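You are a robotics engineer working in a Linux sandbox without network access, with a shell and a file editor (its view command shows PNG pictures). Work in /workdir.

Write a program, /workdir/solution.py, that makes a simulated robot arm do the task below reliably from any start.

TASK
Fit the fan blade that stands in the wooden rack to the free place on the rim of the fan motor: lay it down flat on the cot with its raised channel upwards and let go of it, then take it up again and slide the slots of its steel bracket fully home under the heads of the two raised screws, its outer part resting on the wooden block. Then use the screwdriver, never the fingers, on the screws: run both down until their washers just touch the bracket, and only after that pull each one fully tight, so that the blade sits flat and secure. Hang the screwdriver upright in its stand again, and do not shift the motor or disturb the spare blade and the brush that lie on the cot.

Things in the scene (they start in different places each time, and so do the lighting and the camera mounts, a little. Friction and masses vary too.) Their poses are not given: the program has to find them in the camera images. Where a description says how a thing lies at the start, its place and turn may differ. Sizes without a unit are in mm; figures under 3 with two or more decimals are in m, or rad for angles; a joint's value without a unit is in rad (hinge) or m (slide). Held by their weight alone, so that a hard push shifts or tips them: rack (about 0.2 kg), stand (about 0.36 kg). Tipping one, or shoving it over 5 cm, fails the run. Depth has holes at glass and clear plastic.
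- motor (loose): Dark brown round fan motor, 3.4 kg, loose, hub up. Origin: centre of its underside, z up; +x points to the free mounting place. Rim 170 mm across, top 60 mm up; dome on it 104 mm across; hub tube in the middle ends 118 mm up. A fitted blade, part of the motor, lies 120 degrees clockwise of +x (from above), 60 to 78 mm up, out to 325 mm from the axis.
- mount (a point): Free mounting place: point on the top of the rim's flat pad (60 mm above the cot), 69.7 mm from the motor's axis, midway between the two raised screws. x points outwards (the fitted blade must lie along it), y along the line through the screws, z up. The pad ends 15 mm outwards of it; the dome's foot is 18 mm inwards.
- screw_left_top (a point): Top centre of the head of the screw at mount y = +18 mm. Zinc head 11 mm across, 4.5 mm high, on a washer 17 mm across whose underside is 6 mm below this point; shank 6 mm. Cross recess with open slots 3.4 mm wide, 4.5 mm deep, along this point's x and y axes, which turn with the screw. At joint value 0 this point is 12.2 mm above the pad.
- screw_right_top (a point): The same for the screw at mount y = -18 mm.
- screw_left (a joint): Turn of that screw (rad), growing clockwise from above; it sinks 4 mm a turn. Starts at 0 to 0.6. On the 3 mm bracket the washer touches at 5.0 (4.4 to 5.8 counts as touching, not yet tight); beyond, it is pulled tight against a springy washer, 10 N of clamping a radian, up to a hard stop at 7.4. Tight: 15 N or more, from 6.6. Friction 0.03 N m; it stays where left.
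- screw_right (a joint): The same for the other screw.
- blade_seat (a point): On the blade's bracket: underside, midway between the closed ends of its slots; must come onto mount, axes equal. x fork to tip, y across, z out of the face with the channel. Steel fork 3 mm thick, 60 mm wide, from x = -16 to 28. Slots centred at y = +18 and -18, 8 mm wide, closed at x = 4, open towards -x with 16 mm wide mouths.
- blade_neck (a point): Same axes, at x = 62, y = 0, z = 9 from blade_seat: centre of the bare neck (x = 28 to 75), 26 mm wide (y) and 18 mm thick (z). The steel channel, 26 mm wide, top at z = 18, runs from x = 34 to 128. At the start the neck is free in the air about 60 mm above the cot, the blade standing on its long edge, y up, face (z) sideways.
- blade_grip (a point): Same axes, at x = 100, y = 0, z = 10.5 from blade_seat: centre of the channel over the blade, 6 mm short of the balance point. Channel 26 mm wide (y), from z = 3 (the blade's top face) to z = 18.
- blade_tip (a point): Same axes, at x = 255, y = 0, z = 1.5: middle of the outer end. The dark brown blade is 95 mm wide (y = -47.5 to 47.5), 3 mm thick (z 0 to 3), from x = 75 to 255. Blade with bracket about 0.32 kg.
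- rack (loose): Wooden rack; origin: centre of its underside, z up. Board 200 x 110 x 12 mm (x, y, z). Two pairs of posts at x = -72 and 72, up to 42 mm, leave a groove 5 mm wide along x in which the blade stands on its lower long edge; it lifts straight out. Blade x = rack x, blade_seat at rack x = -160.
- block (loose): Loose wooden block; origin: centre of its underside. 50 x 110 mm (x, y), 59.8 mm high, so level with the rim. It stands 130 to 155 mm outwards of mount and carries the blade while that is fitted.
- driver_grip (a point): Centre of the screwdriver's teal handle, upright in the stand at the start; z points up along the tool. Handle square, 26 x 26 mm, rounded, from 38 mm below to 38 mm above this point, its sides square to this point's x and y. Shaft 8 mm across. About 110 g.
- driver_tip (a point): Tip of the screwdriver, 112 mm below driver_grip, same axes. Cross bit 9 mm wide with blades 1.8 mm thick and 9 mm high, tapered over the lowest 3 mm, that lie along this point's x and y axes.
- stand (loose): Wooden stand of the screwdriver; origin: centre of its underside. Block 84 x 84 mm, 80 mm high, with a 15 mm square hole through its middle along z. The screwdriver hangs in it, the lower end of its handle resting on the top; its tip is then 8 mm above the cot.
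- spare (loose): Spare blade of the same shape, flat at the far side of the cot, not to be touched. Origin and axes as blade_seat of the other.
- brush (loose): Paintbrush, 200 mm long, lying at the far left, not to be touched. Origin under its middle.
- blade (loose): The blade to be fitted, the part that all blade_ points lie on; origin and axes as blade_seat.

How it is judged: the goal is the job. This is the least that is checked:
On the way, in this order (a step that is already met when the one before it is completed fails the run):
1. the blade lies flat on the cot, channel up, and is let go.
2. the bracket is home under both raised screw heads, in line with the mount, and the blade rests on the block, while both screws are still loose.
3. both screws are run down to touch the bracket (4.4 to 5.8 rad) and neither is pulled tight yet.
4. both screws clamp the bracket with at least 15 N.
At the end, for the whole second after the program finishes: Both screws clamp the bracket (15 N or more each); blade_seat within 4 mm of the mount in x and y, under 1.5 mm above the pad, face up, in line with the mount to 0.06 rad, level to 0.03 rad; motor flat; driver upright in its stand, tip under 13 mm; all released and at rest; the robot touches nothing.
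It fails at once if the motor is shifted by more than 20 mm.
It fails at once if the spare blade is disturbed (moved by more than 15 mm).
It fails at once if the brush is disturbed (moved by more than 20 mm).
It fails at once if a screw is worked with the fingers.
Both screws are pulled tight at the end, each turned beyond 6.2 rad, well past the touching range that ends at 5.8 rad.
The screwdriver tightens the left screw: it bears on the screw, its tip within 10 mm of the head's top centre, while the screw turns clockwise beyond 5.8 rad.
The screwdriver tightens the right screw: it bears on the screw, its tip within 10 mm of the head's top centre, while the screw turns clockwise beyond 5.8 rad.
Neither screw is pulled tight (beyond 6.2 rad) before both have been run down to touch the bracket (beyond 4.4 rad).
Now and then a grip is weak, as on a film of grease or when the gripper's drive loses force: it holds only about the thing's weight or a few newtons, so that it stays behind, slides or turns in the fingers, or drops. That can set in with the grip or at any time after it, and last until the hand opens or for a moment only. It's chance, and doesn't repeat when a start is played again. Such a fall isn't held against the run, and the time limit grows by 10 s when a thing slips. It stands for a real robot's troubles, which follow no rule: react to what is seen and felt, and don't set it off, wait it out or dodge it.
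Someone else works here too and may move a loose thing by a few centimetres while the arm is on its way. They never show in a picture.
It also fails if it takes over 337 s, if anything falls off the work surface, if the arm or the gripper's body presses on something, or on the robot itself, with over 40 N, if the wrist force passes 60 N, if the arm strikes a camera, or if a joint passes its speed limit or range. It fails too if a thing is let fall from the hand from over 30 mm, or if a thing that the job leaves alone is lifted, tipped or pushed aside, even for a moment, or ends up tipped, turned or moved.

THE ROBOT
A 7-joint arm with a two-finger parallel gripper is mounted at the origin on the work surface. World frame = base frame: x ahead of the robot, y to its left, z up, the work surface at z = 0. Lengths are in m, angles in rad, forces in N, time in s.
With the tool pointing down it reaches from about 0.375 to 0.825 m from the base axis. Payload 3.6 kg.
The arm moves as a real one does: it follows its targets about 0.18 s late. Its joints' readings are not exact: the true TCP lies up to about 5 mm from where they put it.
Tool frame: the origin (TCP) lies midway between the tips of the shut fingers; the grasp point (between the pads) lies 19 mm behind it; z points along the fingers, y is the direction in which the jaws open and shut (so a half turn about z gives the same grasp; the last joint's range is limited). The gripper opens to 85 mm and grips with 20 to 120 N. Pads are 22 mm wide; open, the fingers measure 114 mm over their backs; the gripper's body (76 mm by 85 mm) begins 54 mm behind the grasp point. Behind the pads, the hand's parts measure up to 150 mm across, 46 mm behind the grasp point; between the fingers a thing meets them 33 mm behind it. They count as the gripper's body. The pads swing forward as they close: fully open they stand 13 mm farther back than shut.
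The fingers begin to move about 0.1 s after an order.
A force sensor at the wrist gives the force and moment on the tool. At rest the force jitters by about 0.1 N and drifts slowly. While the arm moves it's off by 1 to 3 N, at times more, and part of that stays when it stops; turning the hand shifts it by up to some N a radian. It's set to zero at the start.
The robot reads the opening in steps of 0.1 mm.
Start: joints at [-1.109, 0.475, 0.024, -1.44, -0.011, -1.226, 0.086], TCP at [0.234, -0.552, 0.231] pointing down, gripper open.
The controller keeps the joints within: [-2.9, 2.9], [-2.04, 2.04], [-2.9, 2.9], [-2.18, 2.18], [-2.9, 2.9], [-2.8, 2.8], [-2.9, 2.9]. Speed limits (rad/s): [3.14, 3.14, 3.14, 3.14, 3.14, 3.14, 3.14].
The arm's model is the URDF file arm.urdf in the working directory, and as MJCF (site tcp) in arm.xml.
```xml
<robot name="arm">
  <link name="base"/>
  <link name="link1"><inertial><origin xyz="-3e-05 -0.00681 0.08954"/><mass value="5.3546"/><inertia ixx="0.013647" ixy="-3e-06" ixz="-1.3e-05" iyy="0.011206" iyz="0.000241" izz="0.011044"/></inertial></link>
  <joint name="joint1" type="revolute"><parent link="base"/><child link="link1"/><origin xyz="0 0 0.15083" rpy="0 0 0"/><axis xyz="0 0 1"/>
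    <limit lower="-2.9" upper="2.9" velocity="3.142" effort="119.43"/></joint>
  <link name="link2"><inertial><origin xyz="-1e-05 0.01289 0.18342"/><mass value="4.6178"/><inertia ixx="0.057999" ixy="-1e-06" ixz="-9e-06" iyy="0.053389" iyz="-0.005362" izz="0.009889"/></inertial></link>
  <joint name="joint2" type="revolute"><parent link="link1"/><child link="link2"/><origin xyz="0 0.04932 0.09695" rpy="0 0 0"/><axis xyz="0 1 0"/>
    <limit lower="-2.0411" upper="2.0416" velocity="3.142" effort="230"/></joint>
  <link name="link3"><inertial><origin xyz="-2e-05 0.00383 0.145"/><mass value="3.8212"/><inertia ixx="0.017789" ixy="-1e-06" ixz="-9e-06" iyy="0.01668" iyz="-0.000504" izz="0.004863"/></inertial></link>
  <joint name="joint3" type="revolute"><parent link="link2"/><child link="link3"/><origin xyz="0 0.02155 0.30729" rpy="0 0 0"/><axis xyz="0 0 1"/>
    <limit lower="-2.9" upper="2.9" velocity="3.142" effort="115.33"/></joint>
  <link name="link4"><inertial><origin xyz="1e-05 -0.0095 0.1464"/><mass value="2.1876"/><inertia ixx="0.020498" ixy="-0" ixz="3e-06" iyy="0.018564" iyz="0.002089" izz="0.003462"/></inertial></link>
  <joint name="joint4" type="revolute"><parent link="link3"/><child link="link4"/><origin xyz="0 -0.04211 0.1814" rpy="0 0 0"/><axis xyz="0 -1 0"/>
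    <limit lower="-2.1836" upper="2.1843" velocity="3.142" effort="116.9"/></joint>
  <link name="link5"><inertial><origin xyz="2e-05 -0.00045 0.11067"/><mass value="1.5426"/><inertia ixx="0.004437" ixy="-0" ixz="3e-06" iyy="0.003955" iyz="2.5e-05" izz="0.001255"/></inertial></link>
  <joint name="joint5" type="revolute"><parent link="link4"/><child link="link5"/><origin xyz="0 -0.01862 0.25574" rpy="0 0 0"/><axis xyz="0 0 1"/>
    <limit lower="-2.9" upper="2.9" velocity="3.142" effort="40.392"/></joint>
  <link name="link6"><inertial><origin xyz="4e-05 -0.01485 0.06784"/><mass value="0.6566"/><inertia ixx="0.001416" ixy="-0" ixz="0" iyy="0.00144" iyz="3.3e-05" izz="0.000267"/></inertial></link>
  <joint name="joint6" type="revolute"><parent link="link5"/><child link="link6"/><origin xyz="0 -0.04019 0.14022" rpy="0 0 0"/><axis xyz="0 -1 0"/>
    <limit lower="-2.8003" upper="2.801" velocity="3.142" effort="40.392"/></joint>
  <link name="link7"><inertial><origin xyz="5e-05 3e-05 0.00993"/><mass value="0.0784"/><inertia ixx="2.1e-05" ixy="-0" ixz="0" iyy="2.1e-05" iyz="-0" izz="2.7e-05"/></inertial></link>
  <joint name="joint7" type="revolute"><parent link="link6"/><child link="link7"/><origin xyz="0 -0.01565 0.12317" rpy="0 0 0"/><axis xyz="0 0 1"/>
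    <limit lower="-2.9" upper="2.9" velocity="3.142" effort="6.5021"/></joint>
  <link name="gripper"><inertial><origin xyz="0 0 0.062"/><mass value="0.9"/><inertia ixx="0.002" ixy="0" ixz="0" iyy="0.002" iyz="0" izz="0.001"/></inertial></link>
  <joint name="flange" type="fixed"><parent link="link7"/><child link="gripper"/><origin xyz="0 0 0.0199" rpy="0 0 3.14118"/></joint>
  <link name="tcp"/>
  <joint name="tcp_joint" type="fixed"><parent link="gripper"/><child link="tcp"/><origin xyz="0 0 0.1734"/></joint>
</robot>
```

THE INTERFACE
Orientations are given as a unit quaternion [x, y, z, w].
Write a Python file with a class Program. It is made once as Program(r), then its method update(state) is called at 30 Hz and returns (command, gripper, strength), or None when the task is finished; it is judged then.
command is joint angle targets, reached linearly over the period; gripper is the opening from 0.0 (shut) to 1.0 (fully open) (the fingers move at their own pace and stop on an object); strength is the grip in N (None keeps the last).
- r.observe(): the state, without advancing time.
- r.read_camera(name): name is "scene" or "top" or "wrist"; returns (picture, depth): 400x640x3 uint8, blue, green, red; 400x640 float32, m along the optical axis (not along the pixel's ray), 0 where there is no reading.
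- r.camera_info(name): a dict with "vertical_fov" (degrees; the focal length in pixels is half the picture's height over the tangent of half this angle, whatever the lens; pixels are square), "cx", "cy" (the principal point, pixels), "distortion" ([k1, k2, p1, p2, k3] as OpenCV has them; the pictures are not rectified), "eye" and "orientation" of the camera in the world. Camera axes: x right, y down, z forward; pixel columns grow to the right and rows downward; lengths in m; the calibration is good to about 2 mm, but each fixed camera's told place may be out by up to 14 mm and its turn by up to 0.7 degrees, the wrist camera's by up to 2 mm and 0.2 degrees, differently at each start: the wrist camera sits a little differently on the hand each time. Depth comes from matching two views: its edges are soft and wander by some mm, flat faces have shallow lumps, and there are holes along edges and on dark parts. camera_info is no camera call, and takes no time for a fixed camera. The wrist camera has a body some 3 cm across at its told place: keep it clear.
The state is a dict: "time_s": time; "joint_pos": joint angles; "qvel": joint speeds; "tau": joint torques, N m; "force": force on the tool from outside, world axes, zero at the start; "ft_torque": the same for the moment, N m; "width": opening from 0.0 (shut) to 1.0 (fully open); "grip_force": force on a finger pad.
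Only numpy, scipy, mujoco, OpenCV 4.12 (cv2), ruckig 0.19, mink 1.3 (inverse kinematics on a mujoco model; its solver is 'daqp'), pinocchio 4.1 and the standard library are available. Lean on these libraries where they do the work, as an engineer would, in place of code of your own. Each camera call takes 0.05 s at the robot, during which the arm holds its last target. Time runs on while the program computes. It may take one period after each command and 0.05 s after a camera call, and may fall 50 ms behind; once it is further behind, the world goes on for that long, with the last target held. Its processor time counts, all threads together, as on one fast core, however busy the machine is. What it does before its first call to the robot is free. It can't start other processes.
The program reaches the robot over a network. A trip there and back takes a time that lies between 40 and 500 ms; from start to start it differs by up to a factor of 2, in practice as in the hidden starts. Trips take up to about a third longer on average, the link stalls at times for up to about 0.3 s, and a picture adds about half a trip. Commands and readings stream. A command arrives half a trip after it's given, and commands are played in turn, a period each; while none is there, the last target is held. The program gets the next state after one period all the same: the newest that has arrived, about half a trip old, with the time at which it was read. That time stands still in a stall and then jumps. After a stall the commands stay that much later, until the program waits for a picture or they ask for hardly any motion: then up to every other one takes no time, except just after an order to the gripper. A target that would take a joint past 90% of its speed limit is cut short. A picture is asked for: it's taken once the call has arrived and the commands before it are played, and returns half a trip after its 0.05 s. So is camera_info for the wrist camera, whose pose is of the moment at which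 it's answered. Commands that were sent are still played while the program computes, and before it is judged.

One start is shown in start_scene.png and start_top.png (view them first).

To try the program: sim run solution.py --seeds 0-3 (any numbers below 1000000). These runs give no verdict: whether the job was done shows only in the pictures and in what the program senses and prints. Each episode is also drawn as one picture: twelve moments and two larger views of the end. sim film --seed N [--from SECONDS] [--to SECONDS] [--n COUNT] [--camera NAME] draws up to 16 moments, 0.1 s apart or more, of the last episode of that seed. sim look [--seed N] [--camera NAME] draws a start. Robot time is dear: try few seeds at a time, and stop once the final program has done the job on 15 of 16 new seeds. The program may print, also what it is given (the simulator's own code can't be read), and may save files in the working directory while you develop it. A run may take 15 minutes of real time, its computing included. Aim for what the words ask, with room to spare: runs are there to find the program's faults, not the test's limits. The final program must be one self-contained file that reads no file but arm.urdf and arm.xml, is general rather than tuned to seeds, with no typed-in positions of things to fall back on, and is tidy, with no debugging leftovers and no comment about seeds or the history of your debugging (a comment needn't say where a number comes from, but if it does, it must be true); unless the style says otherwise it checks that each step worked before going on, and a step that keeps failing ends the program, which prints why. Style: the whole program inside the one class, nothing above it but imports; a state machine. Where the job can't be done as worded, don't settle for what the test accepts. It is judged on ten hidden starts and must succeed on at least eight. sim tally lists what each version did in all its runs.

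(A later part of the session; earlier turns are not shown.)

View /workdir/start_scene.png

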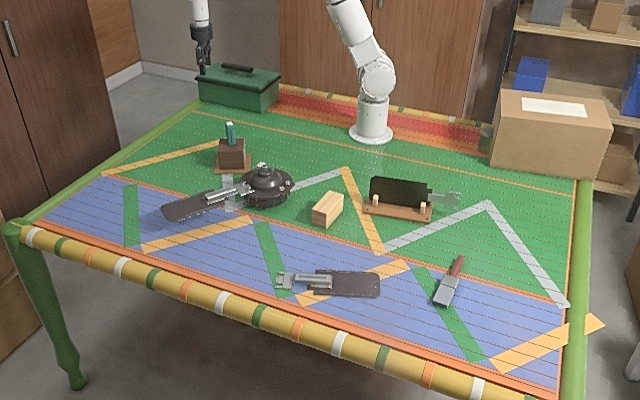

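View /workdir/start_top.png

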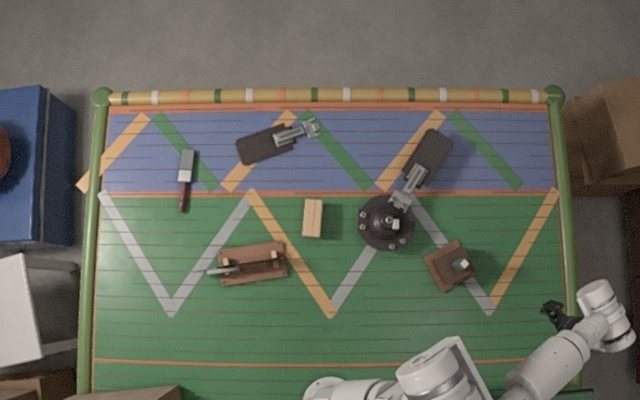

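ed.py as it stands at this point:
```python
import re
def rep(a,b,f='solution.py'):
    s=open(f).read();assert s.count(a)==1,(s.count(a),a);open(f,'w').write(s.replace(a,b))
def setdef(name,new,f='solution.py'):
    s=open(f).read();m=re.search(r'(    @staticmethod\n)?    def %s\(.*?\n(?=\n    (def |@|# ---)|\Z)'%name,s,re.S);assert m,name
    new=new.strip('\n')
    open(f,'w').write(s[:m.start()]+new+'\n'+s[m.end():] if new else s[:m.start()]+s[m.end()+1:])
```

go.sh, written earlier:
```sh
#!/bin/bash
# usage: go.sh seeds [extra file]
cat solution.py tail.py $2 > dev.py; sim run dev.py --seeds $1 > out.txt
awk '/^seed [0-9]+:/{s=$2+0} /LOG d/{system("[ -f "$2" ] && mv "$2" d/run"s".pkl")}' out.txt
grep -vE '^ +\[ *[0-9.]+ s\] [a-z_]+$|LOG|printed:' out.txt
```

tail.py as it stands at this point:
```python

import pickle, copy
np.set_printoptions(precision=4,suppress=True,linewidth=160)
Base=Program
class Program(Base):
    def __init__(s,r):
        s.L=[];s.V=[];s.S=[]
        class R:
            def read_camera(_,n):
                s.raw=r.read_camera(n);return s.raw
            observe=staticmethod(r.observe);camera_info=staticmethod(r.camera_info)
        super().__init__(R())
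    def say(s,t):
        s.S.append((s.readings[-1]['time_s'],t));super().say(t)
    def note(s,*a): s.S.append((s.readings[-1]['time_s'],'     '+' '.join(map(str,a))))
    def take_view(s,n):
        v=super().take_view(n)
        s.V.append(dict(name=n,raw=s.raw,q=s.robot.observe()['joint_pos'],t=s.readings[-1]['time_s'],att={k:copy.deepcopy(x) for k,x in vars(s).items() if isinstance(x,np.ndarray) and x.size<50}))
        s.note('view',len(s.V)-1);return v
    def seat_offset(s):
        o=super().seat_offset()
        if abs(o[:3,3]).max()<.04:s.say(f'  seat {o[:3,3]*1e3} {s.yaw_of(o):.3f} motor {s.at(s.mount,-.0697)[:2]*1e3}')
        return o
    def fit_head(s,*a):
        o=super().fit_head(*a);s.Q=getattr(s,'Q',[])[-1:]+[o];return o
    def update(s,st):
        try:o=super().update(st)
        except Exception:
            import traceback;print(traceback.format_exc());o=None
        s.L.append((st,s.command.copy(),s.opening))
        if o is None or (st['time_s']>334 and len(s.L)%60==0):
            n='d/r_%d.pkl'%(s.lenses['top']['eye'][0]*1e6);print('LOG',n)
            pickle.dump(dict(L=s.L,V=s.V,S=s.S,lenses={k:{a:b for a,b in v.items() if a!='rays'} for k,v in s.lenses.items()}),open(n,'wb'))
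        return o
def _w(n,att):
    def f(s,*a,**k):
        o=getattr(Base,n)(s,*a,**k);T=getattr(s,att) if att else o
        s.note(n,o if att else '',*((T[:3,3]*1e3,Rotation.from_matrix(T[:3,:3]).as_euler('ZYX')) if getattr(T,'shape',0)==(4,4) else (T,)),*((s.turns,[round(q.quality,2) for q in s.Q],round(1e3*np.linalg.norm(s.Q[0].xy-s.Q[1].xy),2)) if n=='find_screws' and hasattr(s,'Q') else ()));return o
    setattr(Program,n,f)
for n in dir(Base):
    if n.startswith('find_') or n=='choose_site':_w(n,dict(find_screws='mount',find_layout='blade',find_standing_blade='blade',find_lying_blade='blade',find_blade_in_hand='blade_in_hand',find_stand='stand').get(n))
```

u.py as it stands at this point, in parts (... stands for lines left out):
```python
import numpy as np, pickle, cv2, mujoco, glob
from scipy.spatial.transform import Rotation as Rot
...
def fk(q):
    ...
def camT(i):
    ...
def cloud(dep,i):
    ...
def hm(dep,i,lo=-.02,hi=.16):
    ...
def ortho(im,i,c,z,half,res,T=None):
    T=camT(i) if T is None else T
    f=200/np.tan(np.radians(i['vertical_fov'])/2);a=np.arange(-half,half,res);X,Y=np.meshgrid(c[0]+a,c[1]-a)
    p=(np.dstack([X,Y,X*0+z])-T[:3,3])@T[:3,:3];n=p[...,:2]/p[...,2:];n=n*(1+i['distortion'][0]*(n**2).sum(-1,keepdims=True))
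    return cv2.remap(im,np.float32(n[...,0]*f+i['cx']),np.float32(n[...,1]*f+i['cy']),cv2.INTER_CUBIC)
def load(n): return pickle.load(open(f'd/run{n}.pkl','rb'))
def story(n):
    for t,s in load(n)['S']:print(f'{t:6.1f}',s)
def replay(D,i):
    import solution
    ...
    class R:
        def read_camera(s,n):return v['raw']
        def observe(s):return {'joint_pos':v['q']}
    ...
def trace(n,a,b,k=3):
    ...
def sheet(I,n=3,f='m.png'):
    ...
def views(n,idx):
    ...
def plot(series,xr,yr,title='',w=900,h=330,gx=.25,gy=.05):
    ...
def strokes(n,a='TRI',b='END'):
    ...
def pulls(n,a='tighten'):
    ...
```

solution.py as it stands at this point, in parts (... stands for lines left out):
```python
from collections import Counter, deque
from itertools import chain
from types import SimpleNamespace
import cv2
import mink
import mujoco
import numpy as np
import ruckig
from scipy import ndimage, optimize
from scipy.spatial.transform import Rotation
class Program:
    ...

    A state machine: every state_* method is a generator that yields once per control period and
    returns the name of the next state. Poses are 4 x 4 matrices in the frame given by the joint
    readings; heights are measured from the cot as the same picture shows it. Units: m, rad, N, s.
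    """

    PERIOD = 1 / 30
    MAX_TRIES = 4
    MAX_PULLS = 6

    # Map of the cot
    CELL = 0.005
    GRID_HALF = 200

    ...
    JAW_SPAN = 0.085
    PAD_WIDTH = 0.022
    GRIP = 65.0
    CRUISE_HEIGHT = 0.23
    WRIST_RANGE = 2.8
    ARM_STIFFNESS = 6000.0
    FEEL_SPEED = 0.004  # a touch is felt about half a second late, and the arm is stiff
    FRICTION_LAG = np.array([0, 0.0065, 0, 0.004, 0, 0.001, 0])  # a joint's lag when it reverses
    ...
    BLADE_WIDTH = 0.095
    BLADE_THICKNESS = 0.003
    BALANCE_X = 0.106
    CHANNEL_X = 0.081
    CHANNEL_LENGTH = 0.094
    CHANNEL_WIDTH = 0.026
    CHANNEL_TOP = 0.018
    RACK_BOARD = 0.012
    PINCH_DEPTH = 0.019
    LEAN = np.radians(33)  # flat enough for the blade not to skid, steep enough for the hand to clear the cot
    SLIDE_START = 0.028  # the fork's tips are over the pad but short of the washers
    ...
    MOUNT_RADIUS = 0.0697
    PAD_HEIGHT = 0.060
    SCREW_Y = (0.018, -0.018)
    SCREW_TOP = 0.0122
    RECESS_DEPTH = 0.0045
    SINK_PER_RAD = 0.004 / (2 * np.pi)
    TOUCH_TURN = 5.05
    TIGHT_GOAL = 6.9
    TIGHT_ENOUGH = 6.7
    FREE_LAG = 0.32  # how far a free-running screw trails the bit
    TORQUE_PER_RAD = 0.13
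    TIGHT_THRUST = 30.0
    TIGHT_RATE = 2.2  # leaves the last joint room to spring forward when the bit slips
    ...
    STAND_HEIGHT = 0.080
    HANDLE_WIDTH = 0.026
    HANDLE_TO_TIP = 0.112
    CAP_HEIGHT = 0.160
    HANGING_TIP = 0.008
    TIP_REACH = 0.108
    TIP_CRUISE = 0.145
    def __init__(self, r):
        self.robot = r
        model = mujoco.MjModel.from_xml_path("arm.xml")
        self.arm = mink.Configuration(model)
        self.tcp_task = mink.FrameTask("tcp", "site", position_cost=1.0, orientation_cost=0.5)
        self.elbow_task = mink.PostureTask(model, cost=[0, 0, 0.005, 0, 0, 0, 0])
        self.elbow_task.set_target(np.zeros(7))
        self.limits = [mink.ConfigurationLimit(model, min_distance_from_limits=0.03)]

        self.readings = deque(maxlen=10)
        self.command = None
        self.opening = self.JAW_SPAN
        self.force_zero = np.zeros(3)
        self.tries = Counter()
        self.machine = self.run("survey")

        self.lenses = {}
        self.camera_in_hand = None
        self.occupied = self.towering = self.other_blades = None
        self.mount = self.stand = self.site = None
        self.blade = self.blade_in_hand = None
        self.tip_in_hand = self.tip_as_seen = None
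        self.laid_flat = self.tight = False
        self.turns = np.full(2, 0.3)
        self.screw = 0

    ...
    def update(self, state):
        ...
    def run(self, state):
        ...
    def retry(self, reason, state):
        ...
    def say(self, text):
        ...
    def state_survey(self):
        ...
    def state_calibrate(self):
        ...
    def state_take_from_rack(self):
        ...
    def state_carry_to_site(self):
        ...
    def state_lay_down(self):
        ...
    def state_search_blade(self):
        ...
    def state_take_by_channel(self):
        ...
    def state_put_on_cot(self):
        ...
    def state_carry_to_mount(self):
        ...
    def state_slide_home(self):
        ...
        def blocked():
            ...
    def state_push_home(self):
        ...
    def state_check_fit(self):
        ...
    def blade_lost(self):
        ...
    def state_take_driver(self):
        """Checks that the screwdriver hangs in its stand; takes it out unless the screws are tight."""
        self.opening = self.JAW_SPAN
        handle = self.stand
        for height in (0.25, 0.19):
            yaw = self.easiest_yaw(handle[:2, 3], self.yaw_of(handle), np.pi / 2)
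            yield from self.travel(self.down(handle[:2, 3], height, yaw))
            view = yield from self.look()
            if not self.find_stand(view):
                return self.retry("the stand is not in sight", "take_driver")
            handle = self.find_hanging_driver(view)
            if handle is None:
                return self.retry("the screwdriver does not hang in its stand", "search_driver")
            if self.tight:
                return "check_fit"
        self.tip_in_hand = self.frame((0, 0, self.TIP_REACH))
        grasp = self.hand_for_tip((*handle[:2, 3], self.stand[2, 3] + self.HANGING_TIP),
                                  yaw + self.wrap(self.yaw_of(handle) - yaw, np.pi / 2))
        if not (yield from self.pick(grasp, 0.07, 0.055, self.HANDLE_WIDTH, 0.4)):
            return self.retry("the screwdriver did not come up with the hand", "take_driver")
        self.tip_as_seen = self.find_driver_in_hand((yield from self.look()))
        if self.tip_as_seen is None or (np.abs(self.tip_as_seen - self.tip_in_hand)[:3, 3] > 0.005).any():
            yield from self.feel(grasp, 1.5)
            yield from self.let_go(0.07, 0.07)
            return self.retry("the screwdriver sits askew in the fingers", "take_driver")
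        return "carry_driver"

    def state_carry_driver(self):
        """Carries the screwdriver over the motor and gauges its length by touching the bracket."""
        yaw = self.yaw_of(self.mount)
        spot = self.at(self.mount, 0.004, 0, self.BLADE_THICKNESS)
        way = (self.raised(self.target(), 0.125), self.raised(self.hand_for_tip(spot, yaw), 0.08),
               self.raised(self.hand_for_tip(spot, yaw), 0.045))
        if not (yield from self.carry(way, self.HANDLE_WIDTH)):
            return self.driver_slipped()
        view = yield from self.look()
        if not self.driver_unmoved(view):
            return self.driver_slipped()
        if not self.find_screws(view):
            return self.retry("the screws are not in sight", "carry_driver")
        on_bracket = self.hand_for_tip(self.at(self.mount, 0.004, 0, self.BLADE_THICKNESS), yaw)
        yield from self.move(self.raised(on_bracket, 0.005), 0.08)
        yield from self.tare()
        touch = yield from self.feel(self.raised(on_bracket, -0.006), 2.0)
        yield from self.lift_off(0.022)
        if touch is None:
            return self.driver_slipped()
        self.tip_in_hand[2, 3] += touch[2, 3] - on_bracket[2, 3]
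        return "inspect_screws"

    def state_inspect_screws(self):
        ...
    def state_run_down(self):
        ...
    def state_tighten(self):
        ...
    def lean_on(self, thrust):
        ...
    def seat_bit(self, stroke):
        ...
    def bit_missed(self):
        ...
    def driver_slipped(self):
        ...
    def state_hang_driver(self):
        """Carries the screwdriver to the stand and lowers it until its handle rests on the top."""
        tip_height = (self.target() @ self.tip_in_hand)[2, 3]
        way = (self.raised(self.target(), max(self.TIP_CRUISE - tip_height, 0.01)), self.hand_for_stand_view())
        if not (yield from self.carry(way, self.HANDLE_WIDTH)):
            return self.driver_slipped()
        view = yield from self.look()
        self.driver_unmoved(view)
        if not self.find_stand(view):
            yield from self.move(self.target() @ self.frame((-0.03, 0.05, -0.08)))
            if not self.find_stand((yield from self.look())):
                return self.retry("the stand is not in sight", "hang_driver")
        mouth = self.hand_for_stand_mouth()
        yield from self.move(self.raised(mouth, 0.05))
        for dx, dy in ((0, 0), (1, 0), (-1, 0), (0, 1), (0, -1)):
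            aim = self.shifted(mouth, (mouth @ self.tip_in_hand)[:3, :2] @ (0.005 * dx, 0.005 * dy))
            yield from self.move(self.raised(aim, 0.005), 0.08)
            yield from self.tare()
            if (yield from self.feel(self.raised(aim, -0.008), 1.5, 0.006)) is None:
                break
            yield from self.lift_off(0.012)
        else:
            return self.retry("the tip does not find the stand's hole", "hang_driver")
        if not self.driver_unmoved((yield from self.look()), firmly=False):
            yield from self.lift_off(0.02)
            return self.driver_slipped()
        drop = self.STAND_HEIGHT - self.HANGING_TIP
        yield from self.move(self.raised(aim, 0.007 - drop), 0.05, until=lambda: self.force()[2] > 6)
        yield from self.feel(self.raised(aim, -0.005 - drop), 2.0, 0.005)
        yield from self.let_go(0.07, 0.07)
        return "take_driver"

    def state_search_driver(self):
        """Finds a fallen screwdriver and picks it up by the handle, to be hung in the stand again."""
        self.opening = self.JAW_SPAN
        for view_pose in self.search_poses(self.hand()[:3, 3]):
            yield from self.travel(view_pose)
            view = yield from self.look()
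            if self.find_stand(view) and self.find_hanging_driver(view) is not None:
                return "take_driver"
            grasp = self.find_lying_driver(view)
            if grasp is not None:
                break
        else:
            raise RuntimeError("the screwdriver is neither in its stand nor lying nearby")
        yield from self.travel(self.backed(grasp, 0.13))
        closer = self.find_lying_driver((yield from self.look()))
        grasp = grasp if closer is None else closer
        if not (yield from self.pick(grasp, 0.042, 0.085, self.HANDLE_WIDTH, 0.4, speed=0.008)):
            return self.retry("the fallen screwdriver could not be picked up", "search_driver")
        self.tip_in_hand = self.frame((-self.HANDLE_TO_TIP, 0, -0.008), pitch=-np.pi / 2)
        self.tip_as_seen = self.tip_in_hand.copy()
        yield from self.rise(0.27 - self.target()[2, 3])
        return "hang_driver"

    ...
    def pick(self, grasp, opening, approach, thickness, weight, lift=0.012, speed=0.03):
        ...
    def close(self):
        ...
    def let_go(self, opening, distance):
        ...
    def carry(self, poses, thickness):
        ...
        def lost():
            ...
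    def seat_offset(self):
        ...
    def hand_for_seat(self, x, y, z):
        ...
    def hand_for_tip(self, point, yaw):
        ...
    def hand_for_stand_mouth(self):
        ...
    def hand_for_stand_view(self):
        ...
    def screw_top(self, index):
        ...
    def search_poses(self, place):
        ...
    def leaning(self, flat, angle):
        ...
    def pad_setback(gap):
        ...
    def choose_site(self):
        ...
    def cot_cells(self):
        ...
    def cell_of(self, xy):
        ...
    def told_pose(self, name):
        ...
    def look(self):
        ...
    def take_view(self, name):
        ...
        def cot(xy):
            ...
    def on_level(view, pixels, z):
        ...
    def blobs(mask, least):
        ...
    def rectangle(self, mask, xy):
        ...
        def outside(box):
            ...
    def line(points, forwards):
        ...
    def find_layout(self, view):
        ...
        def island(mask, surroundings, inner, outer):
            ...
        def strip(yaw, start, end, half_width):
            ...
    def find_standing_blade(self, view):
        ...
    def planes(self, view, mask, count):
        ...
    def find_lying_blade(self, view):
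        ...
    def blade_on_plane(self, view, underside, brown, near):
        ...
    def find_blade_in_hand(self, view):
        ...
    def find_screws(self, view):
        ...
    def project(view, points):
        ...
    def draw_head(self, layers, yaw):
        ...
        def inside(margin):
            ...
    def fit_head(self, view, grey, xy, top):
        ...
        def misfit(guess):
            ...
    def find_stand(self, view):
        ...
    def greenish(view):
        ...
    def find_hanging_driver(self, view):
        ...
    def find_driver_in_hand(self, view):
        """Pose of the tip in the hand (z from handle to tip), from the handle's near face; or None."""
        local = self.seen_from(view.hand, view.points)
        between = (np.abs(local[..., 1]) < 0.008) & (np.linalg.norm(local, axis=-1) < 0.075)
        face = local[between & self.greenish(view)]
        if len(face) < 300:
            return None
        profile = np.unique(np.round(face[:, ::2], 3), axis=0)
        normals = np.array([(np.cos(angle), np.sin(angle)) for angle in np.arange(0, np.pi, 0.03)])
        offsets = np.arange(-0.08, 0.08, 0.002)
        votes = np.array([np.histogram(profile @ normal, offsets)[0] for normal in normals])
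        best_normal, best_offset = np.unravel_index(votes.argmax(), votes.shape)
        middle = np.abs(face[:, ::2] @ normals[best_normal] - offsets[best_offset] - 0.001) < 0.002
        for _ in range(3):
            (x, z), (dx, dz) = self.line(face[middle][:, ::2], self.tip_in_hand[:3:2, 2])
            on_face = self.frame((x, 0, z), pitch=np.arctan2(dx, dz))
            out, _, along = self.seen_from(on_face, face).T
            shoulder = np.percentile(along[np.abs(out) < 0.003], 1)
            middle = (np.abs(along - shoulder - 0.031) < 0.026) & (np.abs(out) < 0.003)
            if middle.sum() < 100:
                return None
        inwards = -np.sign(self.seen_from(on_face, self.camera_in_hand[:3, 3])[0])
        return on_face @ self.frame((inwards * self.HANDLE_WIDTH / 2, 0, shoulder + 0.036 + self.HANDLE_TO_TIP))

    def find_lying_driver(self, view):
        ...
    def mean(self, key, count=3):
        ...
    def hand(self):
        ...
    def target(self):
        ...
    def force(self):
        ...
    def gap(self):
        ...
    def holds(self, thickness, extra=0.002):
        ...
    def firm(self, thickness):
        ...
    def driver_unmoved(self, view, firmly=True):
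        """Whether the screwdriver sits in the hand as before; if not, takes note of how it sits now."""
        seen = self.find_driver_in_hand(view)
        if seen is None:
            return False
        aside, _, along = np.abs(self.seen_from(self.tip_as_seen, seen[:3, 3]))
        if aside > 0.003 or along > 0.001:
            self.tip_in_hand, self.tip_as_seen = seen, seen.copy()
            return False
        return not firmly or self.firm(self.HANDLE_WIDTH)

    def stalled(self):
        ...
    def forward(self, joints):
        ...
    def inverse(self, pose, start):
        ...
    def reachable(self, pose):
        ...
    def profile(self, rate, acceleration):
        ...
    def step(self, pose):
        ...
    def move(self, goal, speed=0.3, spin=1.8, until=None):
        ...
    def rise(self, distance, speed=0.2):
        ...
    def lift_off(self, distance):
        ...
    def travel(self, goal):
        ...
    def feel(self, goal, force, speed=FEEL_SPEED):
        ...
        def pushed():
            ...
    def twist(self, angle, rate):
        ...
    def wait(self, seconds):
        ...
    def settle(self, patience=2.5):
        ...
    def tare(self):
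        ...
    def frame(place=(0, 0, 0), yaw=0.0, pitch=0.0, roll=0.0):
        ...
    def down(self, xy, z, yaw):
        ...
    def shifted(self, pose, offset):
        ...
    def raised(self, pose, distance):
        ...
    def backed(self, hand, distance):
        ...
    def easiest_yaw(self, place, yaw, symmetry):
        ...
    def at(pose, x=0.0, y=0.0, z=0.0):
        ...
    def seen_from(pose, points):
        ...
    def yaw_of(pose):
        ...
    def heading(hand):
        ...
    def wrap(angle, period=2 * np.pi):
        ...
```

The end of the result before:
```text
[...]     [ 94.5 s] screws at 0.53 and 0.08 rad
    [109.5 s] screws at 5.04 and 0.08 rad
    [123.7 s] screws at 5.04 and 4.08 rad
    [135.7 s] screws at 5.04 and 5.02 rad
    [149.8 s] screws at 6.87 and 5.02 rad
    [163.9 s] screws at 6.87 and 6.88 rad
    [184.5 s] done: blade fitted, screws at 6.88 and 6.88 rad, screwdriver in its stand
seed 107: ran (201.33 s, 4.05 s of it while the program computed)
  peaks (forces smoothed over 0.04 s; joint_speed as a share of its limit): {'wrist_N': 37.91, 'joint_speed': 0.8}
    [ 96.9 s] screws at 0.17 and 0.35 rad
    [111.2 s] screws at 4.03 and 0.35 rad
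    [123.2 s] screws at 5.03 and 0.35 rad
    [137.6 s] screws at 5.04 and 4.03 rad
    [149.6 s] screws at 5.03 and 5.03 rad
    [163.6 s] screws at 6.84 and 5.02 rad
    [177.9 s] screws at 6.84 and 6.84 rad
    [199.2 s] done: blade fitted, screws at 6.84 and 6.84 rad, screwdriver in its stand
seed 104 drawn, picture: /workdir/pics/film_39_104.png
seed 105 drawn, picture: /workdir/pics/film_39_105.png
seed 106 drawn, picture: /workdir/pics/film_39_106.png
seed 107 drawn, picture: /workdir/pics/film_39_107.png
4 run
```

```bash
cd /workdir; sim run solution.py --seeds 108-111 > val3.txt 2>&1; grep -vE '^ +\[ *[0-9.]+ s\] [a-z_]+$|printed:' val3.txt
```

```text
seed 108: ran (181.19 s, 3.25 s of it while the program computed)
  peaks (forces smoothed over 0.04 s; joint_speed as a share of its limit): {'wrist_N': 36.42, 'joint_speed': 0.79}
    [ 98.6 s] screws at 0.33 and 0.19 rad
    [114.0 s] screws at 5.04 and 0.18 rad
    [129.6 s] screws at 5.04 and 5.04 rad
    [143.8 s] screws at 6.78 and 5.04 rad
    [157.9 s] screws at 6.78 and 6.81 rad
    [179.0 s] done: blade fitted, screws at 6.78 and 6.81 rad, screwdriver in its stand
seed 109: ran (182.34 s, 3.35 s of it while the program computed)
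  peaks (forces smoothed over 0.04 s; joint_speed as a share of its limit): {'wrist_N': 36.52, 'joint_speed': 0.83}
    [ 99.9 s] screws at 0.42 and 0.49 rad
    [115.3 s] screws at 5.04 and 0.48 rad
    [130.5 s] screws at 5.04 and 5.05 rad
    [144.7 s] screws at 6.85 and 5.03 rad
    [158.8 s] screws at 6.85 and 6.77 rad
    [180.2 s] done: blade fitted, screws at 6.85 and 6.77 rad, screwdriver in its stand
seed 110: ran (170.86 s, 3.37 s of it while the program computed)
  peaks (forces smoothed over 0.04 s; joint_speed as a share of its limit): {'wrist_N': 33.15, 'joint_speed': 0.91}
    [ 92.7 s] screws at 0.43 and 0.57 rad
    [108.0 s] screws at 5.05 and 0.57 rad
    [122.8 s] screws at 5.04 and 5.04 rad
    [136.6 s] screws at 6.81 and 5.04 rad
    [150.4 s] screws at 6.81 and 7.00 rad
    [168.9 s] done: blade fitted, screws at 6.81 and 7.00 rad, screwdriver in its stand
seed 111: ran (185.32 s, 3.65 s of it while the program computed)
  peaks (forces smoothed over 0.04 s; joint_speed as a share of its limit): {'wrist_N': 34.0, 'joint_speed': 0.8}
    [ 95.2 s] screws at 0.13 and 0.28 rad
    [109.0 s] screws at 3.84 and 0.28 rad
    [120.9 s] screws at 5.04 and 0.28 rad
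    [136.2 s] screws at 5.04 and 5.04 rad
    [150.1 s] screws at 6.73 and 5.04 rad
    [164.0 s] screws at 6.73 and 6.77 rad
    [183.3 s] done: blade fitted, screws at 6.73 and 6.77 rad, screwdriver in its stand
seed 108 drawn, picture: /workdir/pics/film_43_108.png
seed 109 drawn, picture: /workdir/pics/film_43_109.png
seed 110 drawn, picture: /workdir/pics/film_43_110.png
seed 111 drawn, picture: /workdir/pics/film_43_111.png
4 run
```

```bash
cd /workdir; sim run solution.py --seeds 112-115 > val4.txt 2>&1; grep -vE '^ +\[ *[0-9.]+ s\] [a-z_]+$|printed:' val4.txt; sim tally | tail -1
python - <<'E'
import cv2,glob,numpy as np
for name,rg in(('endA',range(100,108)),('endB',range(108,116))):
    I=[]
    for s in rg:
        im=cv2.imread(sorted(glob.glob(f'pics/film_*_{s}.png'))[-1])[675:]
        I.append(cv2.putText(cv2.resize(im,None,fx=.8,fy=.8,interpolation=cv2.INTER_AREA),str(s),(5,45),0,1,(255,255,255),2))
    cv2.imwrite(name+'.png',np.vstack([np.hstack(I[i:i+2]) for i in range(0,8,2)]))
E
```

```text
seed 112: ran (180.4 s, 3.07 s of it while the program computed)
  peaks (forces smoothed over 0.04 s; joint_speed as a share of its limit): {'wrist_N': 33.01, 'joint_speed': 0.8}
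    [ 98.1 s] screws at 0.29 and 0.34 rad
    [113.6 s] screws at 5.04 and 0.33 rad
    [129.0 s] screws at 5.04 and 5.03 rad
    [143.1 s] screws at 6.76 and 5.03 rad
    [157.3 s] screws at 6.76 and 6.73 rad
    [178.3 s] done: blade fitted, screws at 6.76 and 6.73 rad, screwdriver in its stand
seed 113: ran (182.14 s, 3.46 s of it while the program computed)
  peaks (forces smoothed over 0.04 s; joint_speed as a share of its limit): {'wrist_N': 36.88, 'joint_speed': 0.81}
    [ 92.5 s] screws at 0.30 and 0.59 rad
    [106.4 s] screws at 3.98 and 0.59 rad
    [118.0 s] screws at 5.05 and 0.59 rad
    [132.7 s] screws at 5.05 and 5.04 rad
    [146.3 s] screws at 6.73 and 5.03 rad
    [160.0 s] screws at 6.73 and 6.70 rad
    [180.2 s] done: blade fitted, screws at 6.73 and 6.70 rad, screwdriver in its stand
seed 114: ran (200.1 s, 3.92 s of it while the program computed)
  peaks (forces smoothed over 0.04 s; joint_speed as a share of its limit): {'wrist_N': 38.32, 'joint_speed': 0.79}
    [ 96.5 s] screws at 0.06 and 0.49 rad
    [111.0 s] screws at 4.19 and 0.48 rad
    [122.9 s] screws at 5.03 and 0.49 rad
    [137.6 s] screws at 5.01 and 4.19 rad
    [149.5 s] screws at 5.02 and 5.03 rad
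    [163.7 s] screws at 6.72 and 5.02 rad
    [178.0 s] screws at 6.72 and 6.81 rad
    [198.0 s] done: blade fitted, screws at 6.73 and 6.81 rad, screwdriver in its stand
seed 115: stopped at 225.41 s: the force at the wrist passed 60 N (225.41 s, 3.42 s of it while the program computed)
  peaks (forces smoothed over 0.04 s; joint_speed as a share of its limit): {'wrist_N': 60.46, 'joint_speed': 0.8}
    [ 87.4 s] the screwdriver sits askew in the fingers
    [102.6 s] the screwdriver sits askew in the fingers
    [117.9 s] the screwdriver sits askew in the fingers
    [137.9 s] screws at 0.01 and 0.55 rad
    [152.4 s] screws at 4.24 and 0.54 rad
    [164.1 s] screws at 5.04 and 0.55 rad
    [178.7 s] screws at 5.04 and 4.23 rad
    [190.5 s] screws at 5.04 and 5.04 rad
    [204.6 s] screws at 6.90 and 5.03 rad
    [218.5 s] screws at 6.91 and 6.80 rad
seed 112 drawn, picture: /workdir/pics/film_47_112.png
seed 113 drawn, picture: /workdir/pics/film_47_113.png
seed 114 drawn, picture: /workdir/pics/film_47_114.png
seed 115 drawn, picture: /workdir/pics/film_47_115.png
4 run
version 16, solution.py as it stands: 16 runs, on seeds 100-115; peak wrist force 60 N, highest fall 2 mm, largest shift of a thing to be left alone 0 mm
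```

```bash
cd /workdir; tail -22 val4.txt; sim film --seed 115 --from 218 --to 225.4 --n 12 --camera wrist; sim film --seed 115 --from 218 --to 225.4 --n 12 --camera scene;  sim film --seed 115 --from 76 --to 88 --n 12 --camera wrist
```

View /workdir/pics/film_47_115.png

```text
    [152.4 s] screws at 4.24 and 0.54 rad
    [152.4 s] run_down
    [161.8 s] inspect_screws
    [164.1 s] screws at 5.04 and 0.55 rad
    [164.1 s] run_down
    [175.3 s] inspect_screws
    [178.7 s] screws at 5.04 and 4.23 rad
    [178.7 s] run_down
    [188.2 s] inspect_screws
    [190.5 s] screws at 5.04 and 5.04 rad
    [190.5 s] tighten
    [201.4 s] inspect_screws
    [204.6 s] screws at 6.90 and 5.03 rad
    [204.6 s] tighten
    [215.4 s] inspect_screws
    [218.5 s] screws at 6.91 and 6.80 rad
    [218.5 s] hang_driver
seed 112 drawn, picture: /workdir/pics/film_47_112.png
seed 113 drawn, picture: /workdir/pics/film_47_113.png
seed 114 drawn, picture: /workdir/pics/film_47_114.png
seed 115 drawn, picture: /workdir/pics/film_47_115.png
4 run
picture: /workdir/pics/part_14_115.png
picture: /workdir/pics/part_15_115.png
picture: /workdir/pics/part_16_115.png
```

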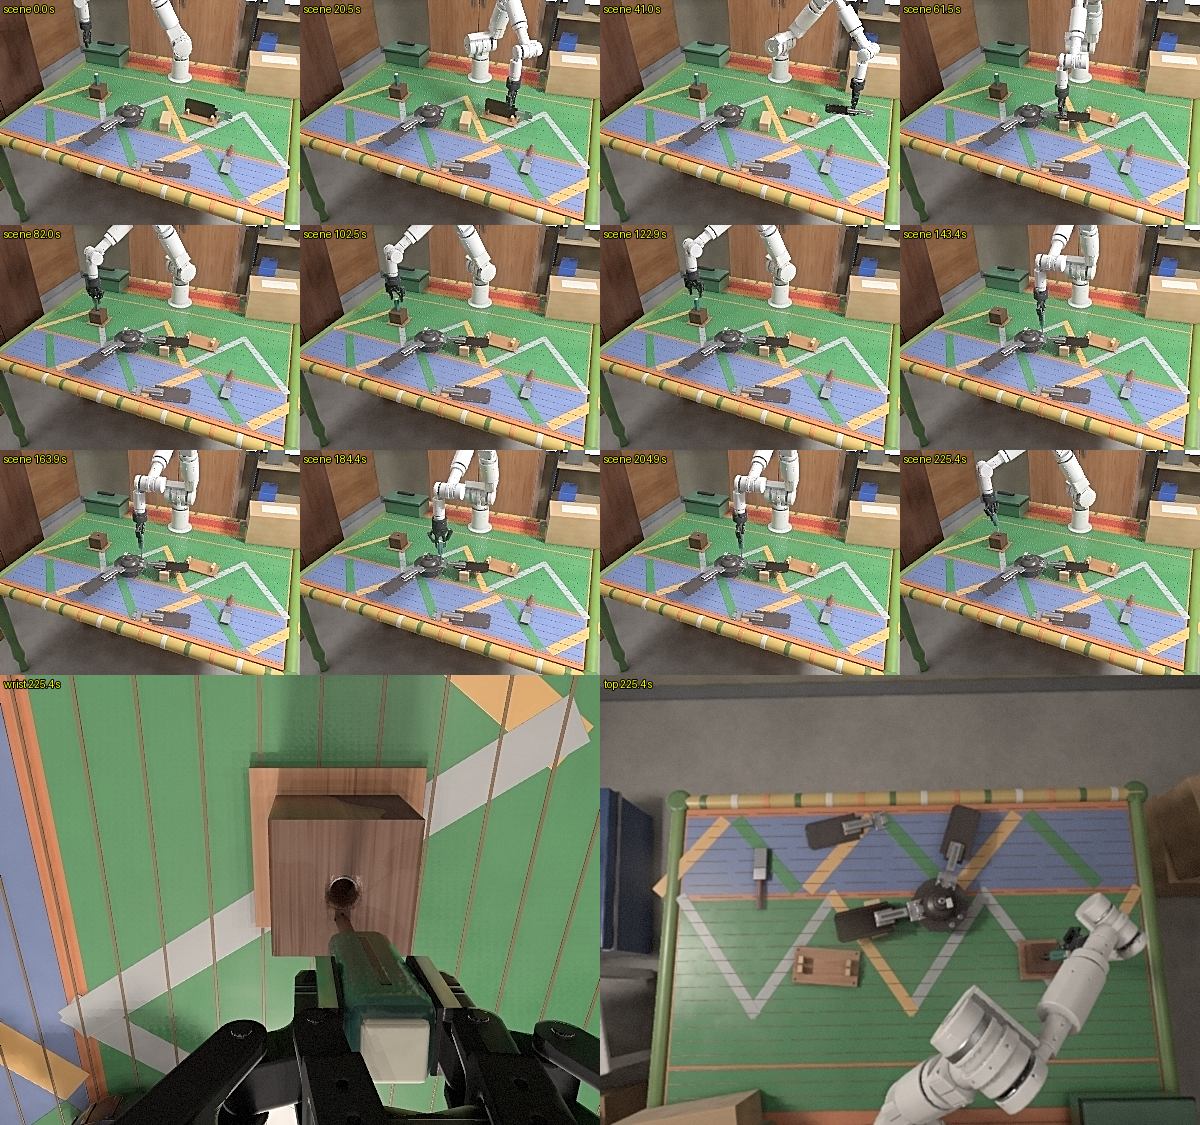

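```bash
cd /workdir; cp solution.py v16.py; python - <<'E'
s=open('tail.py').read()
s=s.replace("raw=s.raw,","raw=(s.raw[0],np.uint16(np.clip(s.raw[1]*3e4,0,65535)+.5)),")
open('tail.py','w').write(s)
s=open('u.py').read()
s=s.replace("def load(n): return pickle.load(open(f'd/run{n}.pkl','rb'))","""def load(n):
    D=pickle.load(open(f'd/run{n}.pkl','rb'))
    for v in D['V']:
        if v['raw'][1].dtype==np.uint16:v['raw']=(v['raw'][0],np.float32(v['raw'][1]/3e4))
    return D""")
open('u.py','w').write(s)
E
./go.sh 115; python -c "
from u import *
story(115)" | grep -B3 find_driver_in_hand | grep -E 'view|find_driver_in'
```

```text
seed 115: ran (135.45 s, 1.41 s of it while the program computed)
  peaks (forces smoothed over 0.04 s; joint_speed as a share of its limit): {'wrist_N': 10.82, 'joint_speed': 0.58}
    [ 69.7 s]   seat [-1.4413 -0.051   0.1543] -0.010 motor [584.735  -91.3098]
    [ 87.9 s] the screwdriver sits askew in the fingers
    [103.4 s] the screwdriver sits askew in the fingers
    [118.8 s] the screwdriver sits askew in the fingers
    [133.9 s] gave up in take_driver: the screwdriver sits askew in the fingers (4 times)
seed 115 drawn, picture: /workdir/pics/film_48_115.png
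1 run
  82.3      view 13
  82.3      find_driver_in_hand  [11.1958  0.     75.1564] [0.     0.1147 0.    ]
  97.8      view 16
  97.8      find_driver_in_hand  [11.4807  0.     75.0941] [0.     0.1164 0.    ]
 113.2      view 19
 113.2      find_driver_in_hand  [10.7639  0.     75.1095] [0.     0.1107 0.    ]
 128.3      view 22
 128.3      find_driver_in_hand  [10.5819  0.     75.1393] [0.     0.1108 0.    ]
```

```bash
cd /workdir; cat > a.py <<'E'
from u import *
import re
def held(n):
    D=load(n);idx=[];v=None
    for t,s in D['S']:
        s=s.strip()
        if s.startswith('view'):v=int(s.split()[1])
        if s.startswith('find_driver_in_hand'):idx.append(v)
    return D,idx
if __name__=='__main__':
  I=[]
  for n,k in ((115,0),(8,0),(10,3)):
    D,idx=held(n);p,v=replay(D,idx[k])
    local=p.seen_from(v.hand,v.points)
    b=(np.abs(local[...,1])<.008)&(np.linalg.norm(local,axis=-1)<.075);g=p.greenish(v)
    a=v.picture.copy();a[b&g]=(0,255,0);a[b&~g]=(0,0,255);a[np.isnan(local[...,0])]=(255,0,0)
    pr=np.full((400,640,3),255,np.uint8)
    for m,c in((b&~g,(0,0,255)),(b&g,(0,160,0))):
        for x,_,z in local[m]:cv2.circle(pr,(int(320+z*4000),int(200-x*4000)),0,c)
    I+=[np.uint8(255*(v.picture/255)**.7),a,pr]
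    for z0 in np.arange(-.04,.04,.01):
        m=b&(abs(local[...,0]-.013)<.004)&(abs(local[...,2]-z0-.005)<.005);print(n,'%.3f'%z0,m.sum(),np.median(v.picture[m],0) if m.any() else '')
  sheet(I)
E
python a.py
```

View /workdir/m.png

```text
115 -0.040 1400 [61. 74. 47.]
115 -0.030 742 [57. 75. 44.]
115 -0.020 584 [58. 71. 48.]
115 -0.010 446 [56. 66. 53.]
115 0.000 430 [54. 64. 54.]
115 0.010 339 [55. 66. 56.]
115 0.020 181 [54. 64. 57.]
115 0.030 51 [51. 60. 58.]
8 -0.040 1378 [59. 69. 47.]
8 -0.030 690 [55. 69. 44.]
8 -0.020 627 [54. 66. 48.]
8 -0.010 477 [51. 62. 52.]
8 0.000 388 [50. 59. 54.]
8 0.010 284 [49.5 58.  56. ]
8 0.020 225 [52. 61. 59.]
8 0.030 81 [52. 60. 60.]
10 -0.040 1462 [115. 127.  85.]
10 -0.030 732 [109. 121.  79.]
10 -0.020 586 [111. 122.  80.]
10 -0.010 456 [113. 124.  84.]
10 0.000 403 [114. 125.  84.]
10 0.010 320 [115.  126.   87.5]
10 0.020 168 [119.  130.5  97.5]
10 0.030 52 [121.  133.  102.5]
```

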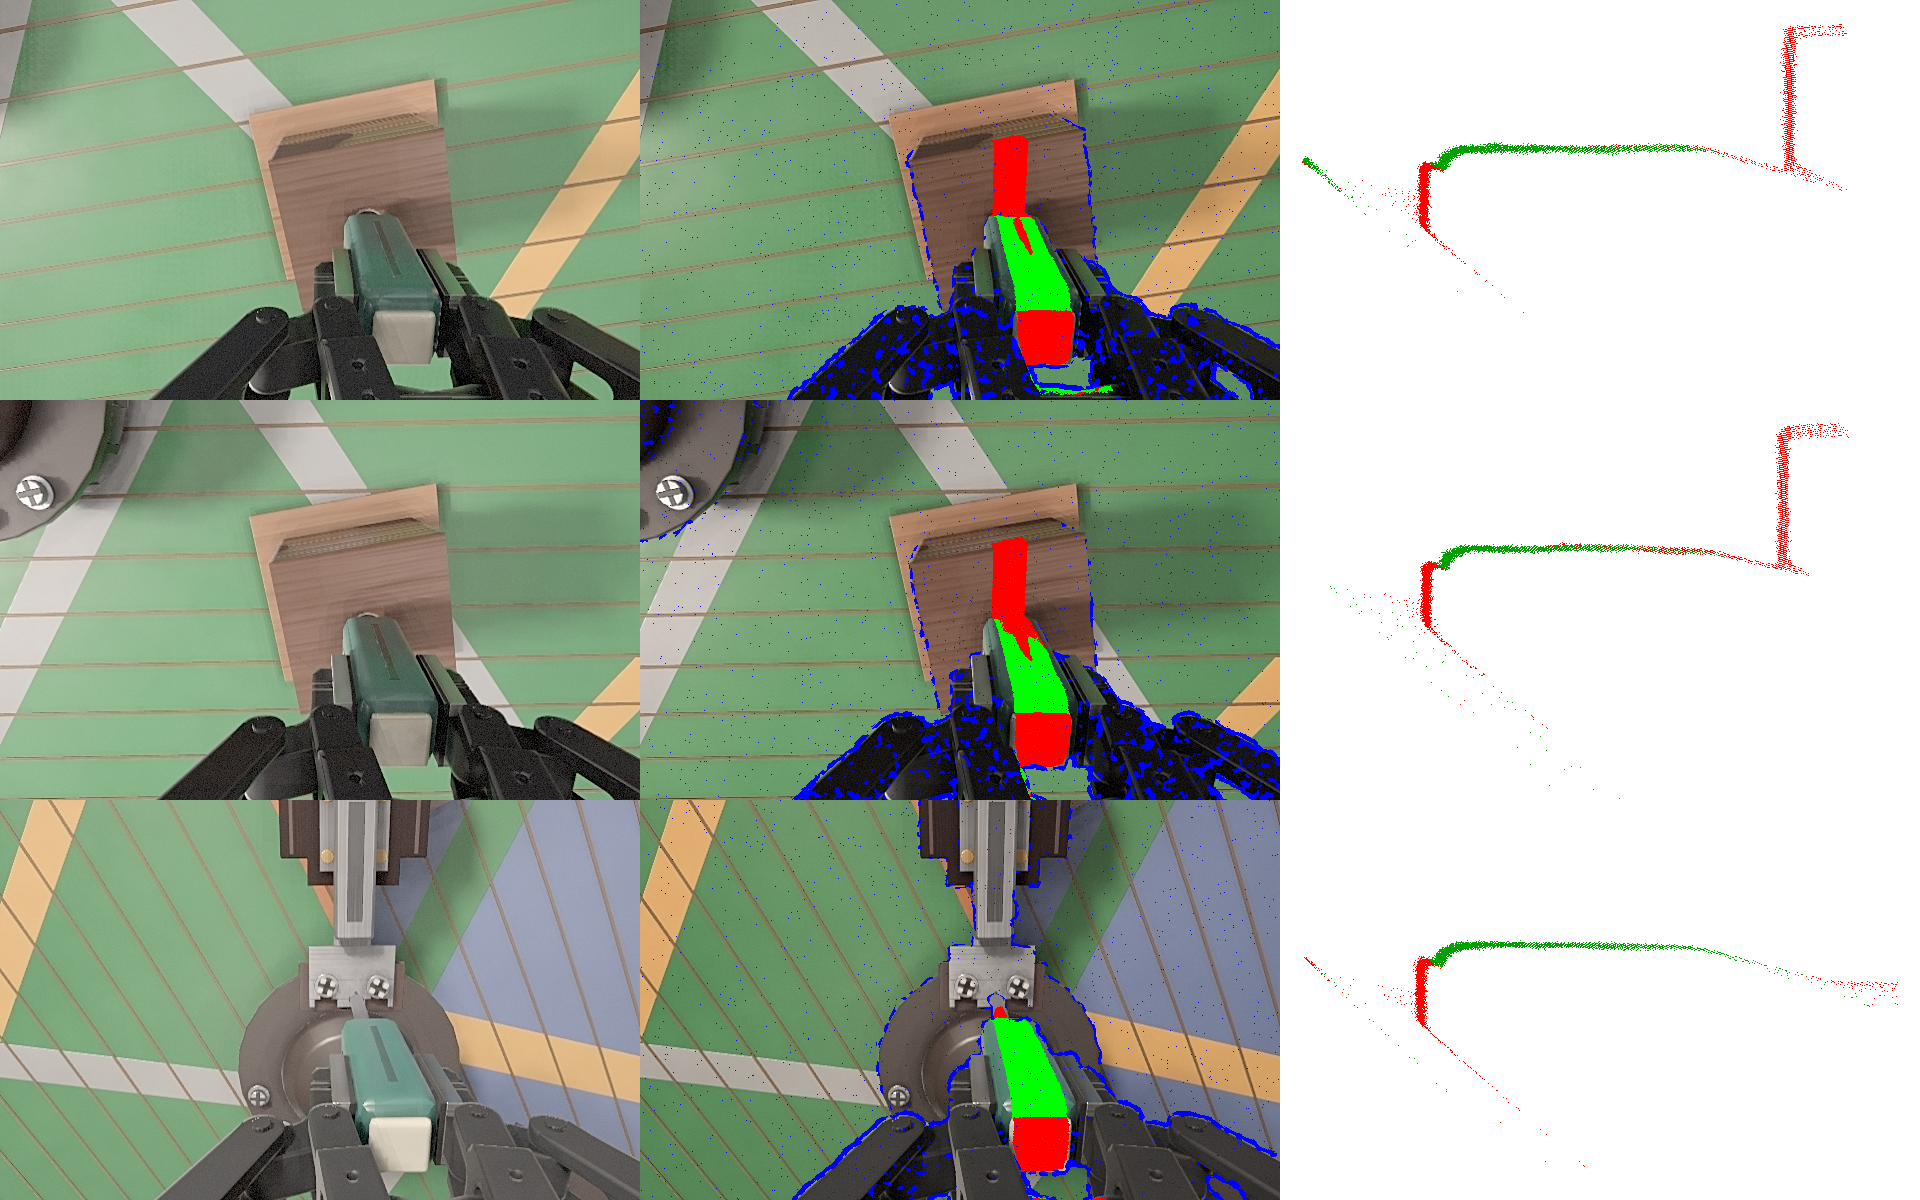

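```bash
cd /workdir; python - <<'E'
from ed import rep
rep("""        face = local[between & self.greenish(view)]
        if len(face) < 300:
            return None
""","""        patches = self.blobs(between & self.greenish(view), 300)
        if not patches:
            return None
        face = local[patches[0]]  # smaller patches are mat that has taken on the depth of the hand's edges
""")
rep("""        self.laid_flat = self.tight = False
""","""        self.laid_flat = self.tip_gauged = self.tight = False
""")
rep("""        self.tip_in_hand = self.frame((0, 0, self.TIP_REACH))
""","""        self.tip_in_hand, self.tip_gauged = self.frame((0, 0, self.TIP_REACH)), False
""")
rep("""        self.tip_in_hand[2, 3] += touch[2, 3] - on_bracket[2, 3]
""","""        self.tip_in_hand[2, 3] += touch[2, 3] - on_bracket[2, 3]
        self.tip_gauged = True
""")
rep("""        self.tip_as_seen = self.tip_in_hand.copy()
""","""        self.tip_as_seen, self.tip_gauged = self.tip_in_hand.copy(), False
""")
rep("""            self.tip_in_hand, self.tip_as_seen = seen, seen.copy()
""","""            self.tip_in_hand, self.tip_as_seen, self.tip_gauged = seen, seen.copy(), False
""")
rep("""        for dx, dy in ((0, 0), (1, 0), (-1, 0), (0, 1), (0, -1)):
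""","""        clearance = 0.005 if self.tip_gauged else 0.035
        for dx, dy in ((0, 0), (1, 0), (-1, 0), (0, 1), (0, -1)):
""")
rep("""            yield from self.move(self.raised(aim, 0.005), 0.08)
            yield from self.tare()
            if (yield from self.feel(self.raised(aim, -0.008), 1.5, 0.006)) is None:
                break
""","""            yield from self.move(self.raised(aim, clearance), 0.08)
            yield from self.tare()
            touch = yield from self.feel(self.raised(aim, -0.008), 1.5, 0.006)
            if touch is None:
                break
            clearance = max(touch[2, 3] - aim[2, 3], 0) + 0.005
""")
rep("MAX_TRIES = 4","MAX_TRIES = 5")
E
cat > b.py <<'E'
from a import *
for n in [*range(12),115]:
    D,idx=held(n);R=[]
    for i in idx:
        p,v=replay(D,i)
        if getattr(p.tip_in_hand,'shape',0)!=(4,4):p.tip_in_hand=np.eye(4)
        T=p.find_driver_in_hand(v);R.append(T[:3:2,3]*1e3 if T is not None else [np.nan]*2)
    if R:R=np.array(R);print(n,len(R),R[0].round(1),'max change',abs(R-R[0]).max(0).round(2))
E
python b.py; cat inj.py; tail -1 x2.py
```

```text
5 10 [ -1.5 110.7] max change [1.11 0.17]
6 10 [  0.5 108.6] max change [1.1 0.1]
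7 9 [ -0.8 107.8] max change [0.74 0.06]
8 10 [  0.5 109. ] max change [0.98 0.22]
9 10 [ -2. 108.] max change [1.37 0.19]
10 10 [ -0.  107.8] max change [1.01 0.18]
11 9 [ -0.7 108.2] max change [0.62 0.29]
115 4 [ -0.2 108.5] max change [1.01 0.15]
P1=Program
class Program(P1):
    def say(s,t):
        super().say(t)
        if t.isidentifier():s.cur=(t,len(s.L))
    def update(s,st):
        if not hasattr(s,'plan') and s.lenses:s.plan=list(PLAN);s.act=None
        a=getattr(s,'act',None)
        if a and a[0]=='weak':
            if s.opening>0:s.act=None
            else:st=dict(st,grip_force=12.)
        if a and a[0]=='block':
            if s.opening>0:s.act=None
            else:st=dict(st,force=st['force']+5*s.mount[:3,0])
        o=super().update(st)
        if getattr(s,'plan',0) and s.cur[0]==s.plan[0][0] and (len(s.L)-s.cur[1])/30>=s.plan[0][1]:
            s.act=list(s.plan.pop(0)[2:]);P1.say(s,f'INJECT {s.act}')
        a=getattr(s,'act',None)
        if o and a and a[0]=='open':
            a[1]-=1;o=(o[0],a[2]/85,o[2])
            if a[1]==0:s.act=None
        return o
PLAN=[('carry_to_mount',2.3,'open',15,45),('carry_driver',1.45,'open',15,45)]
```

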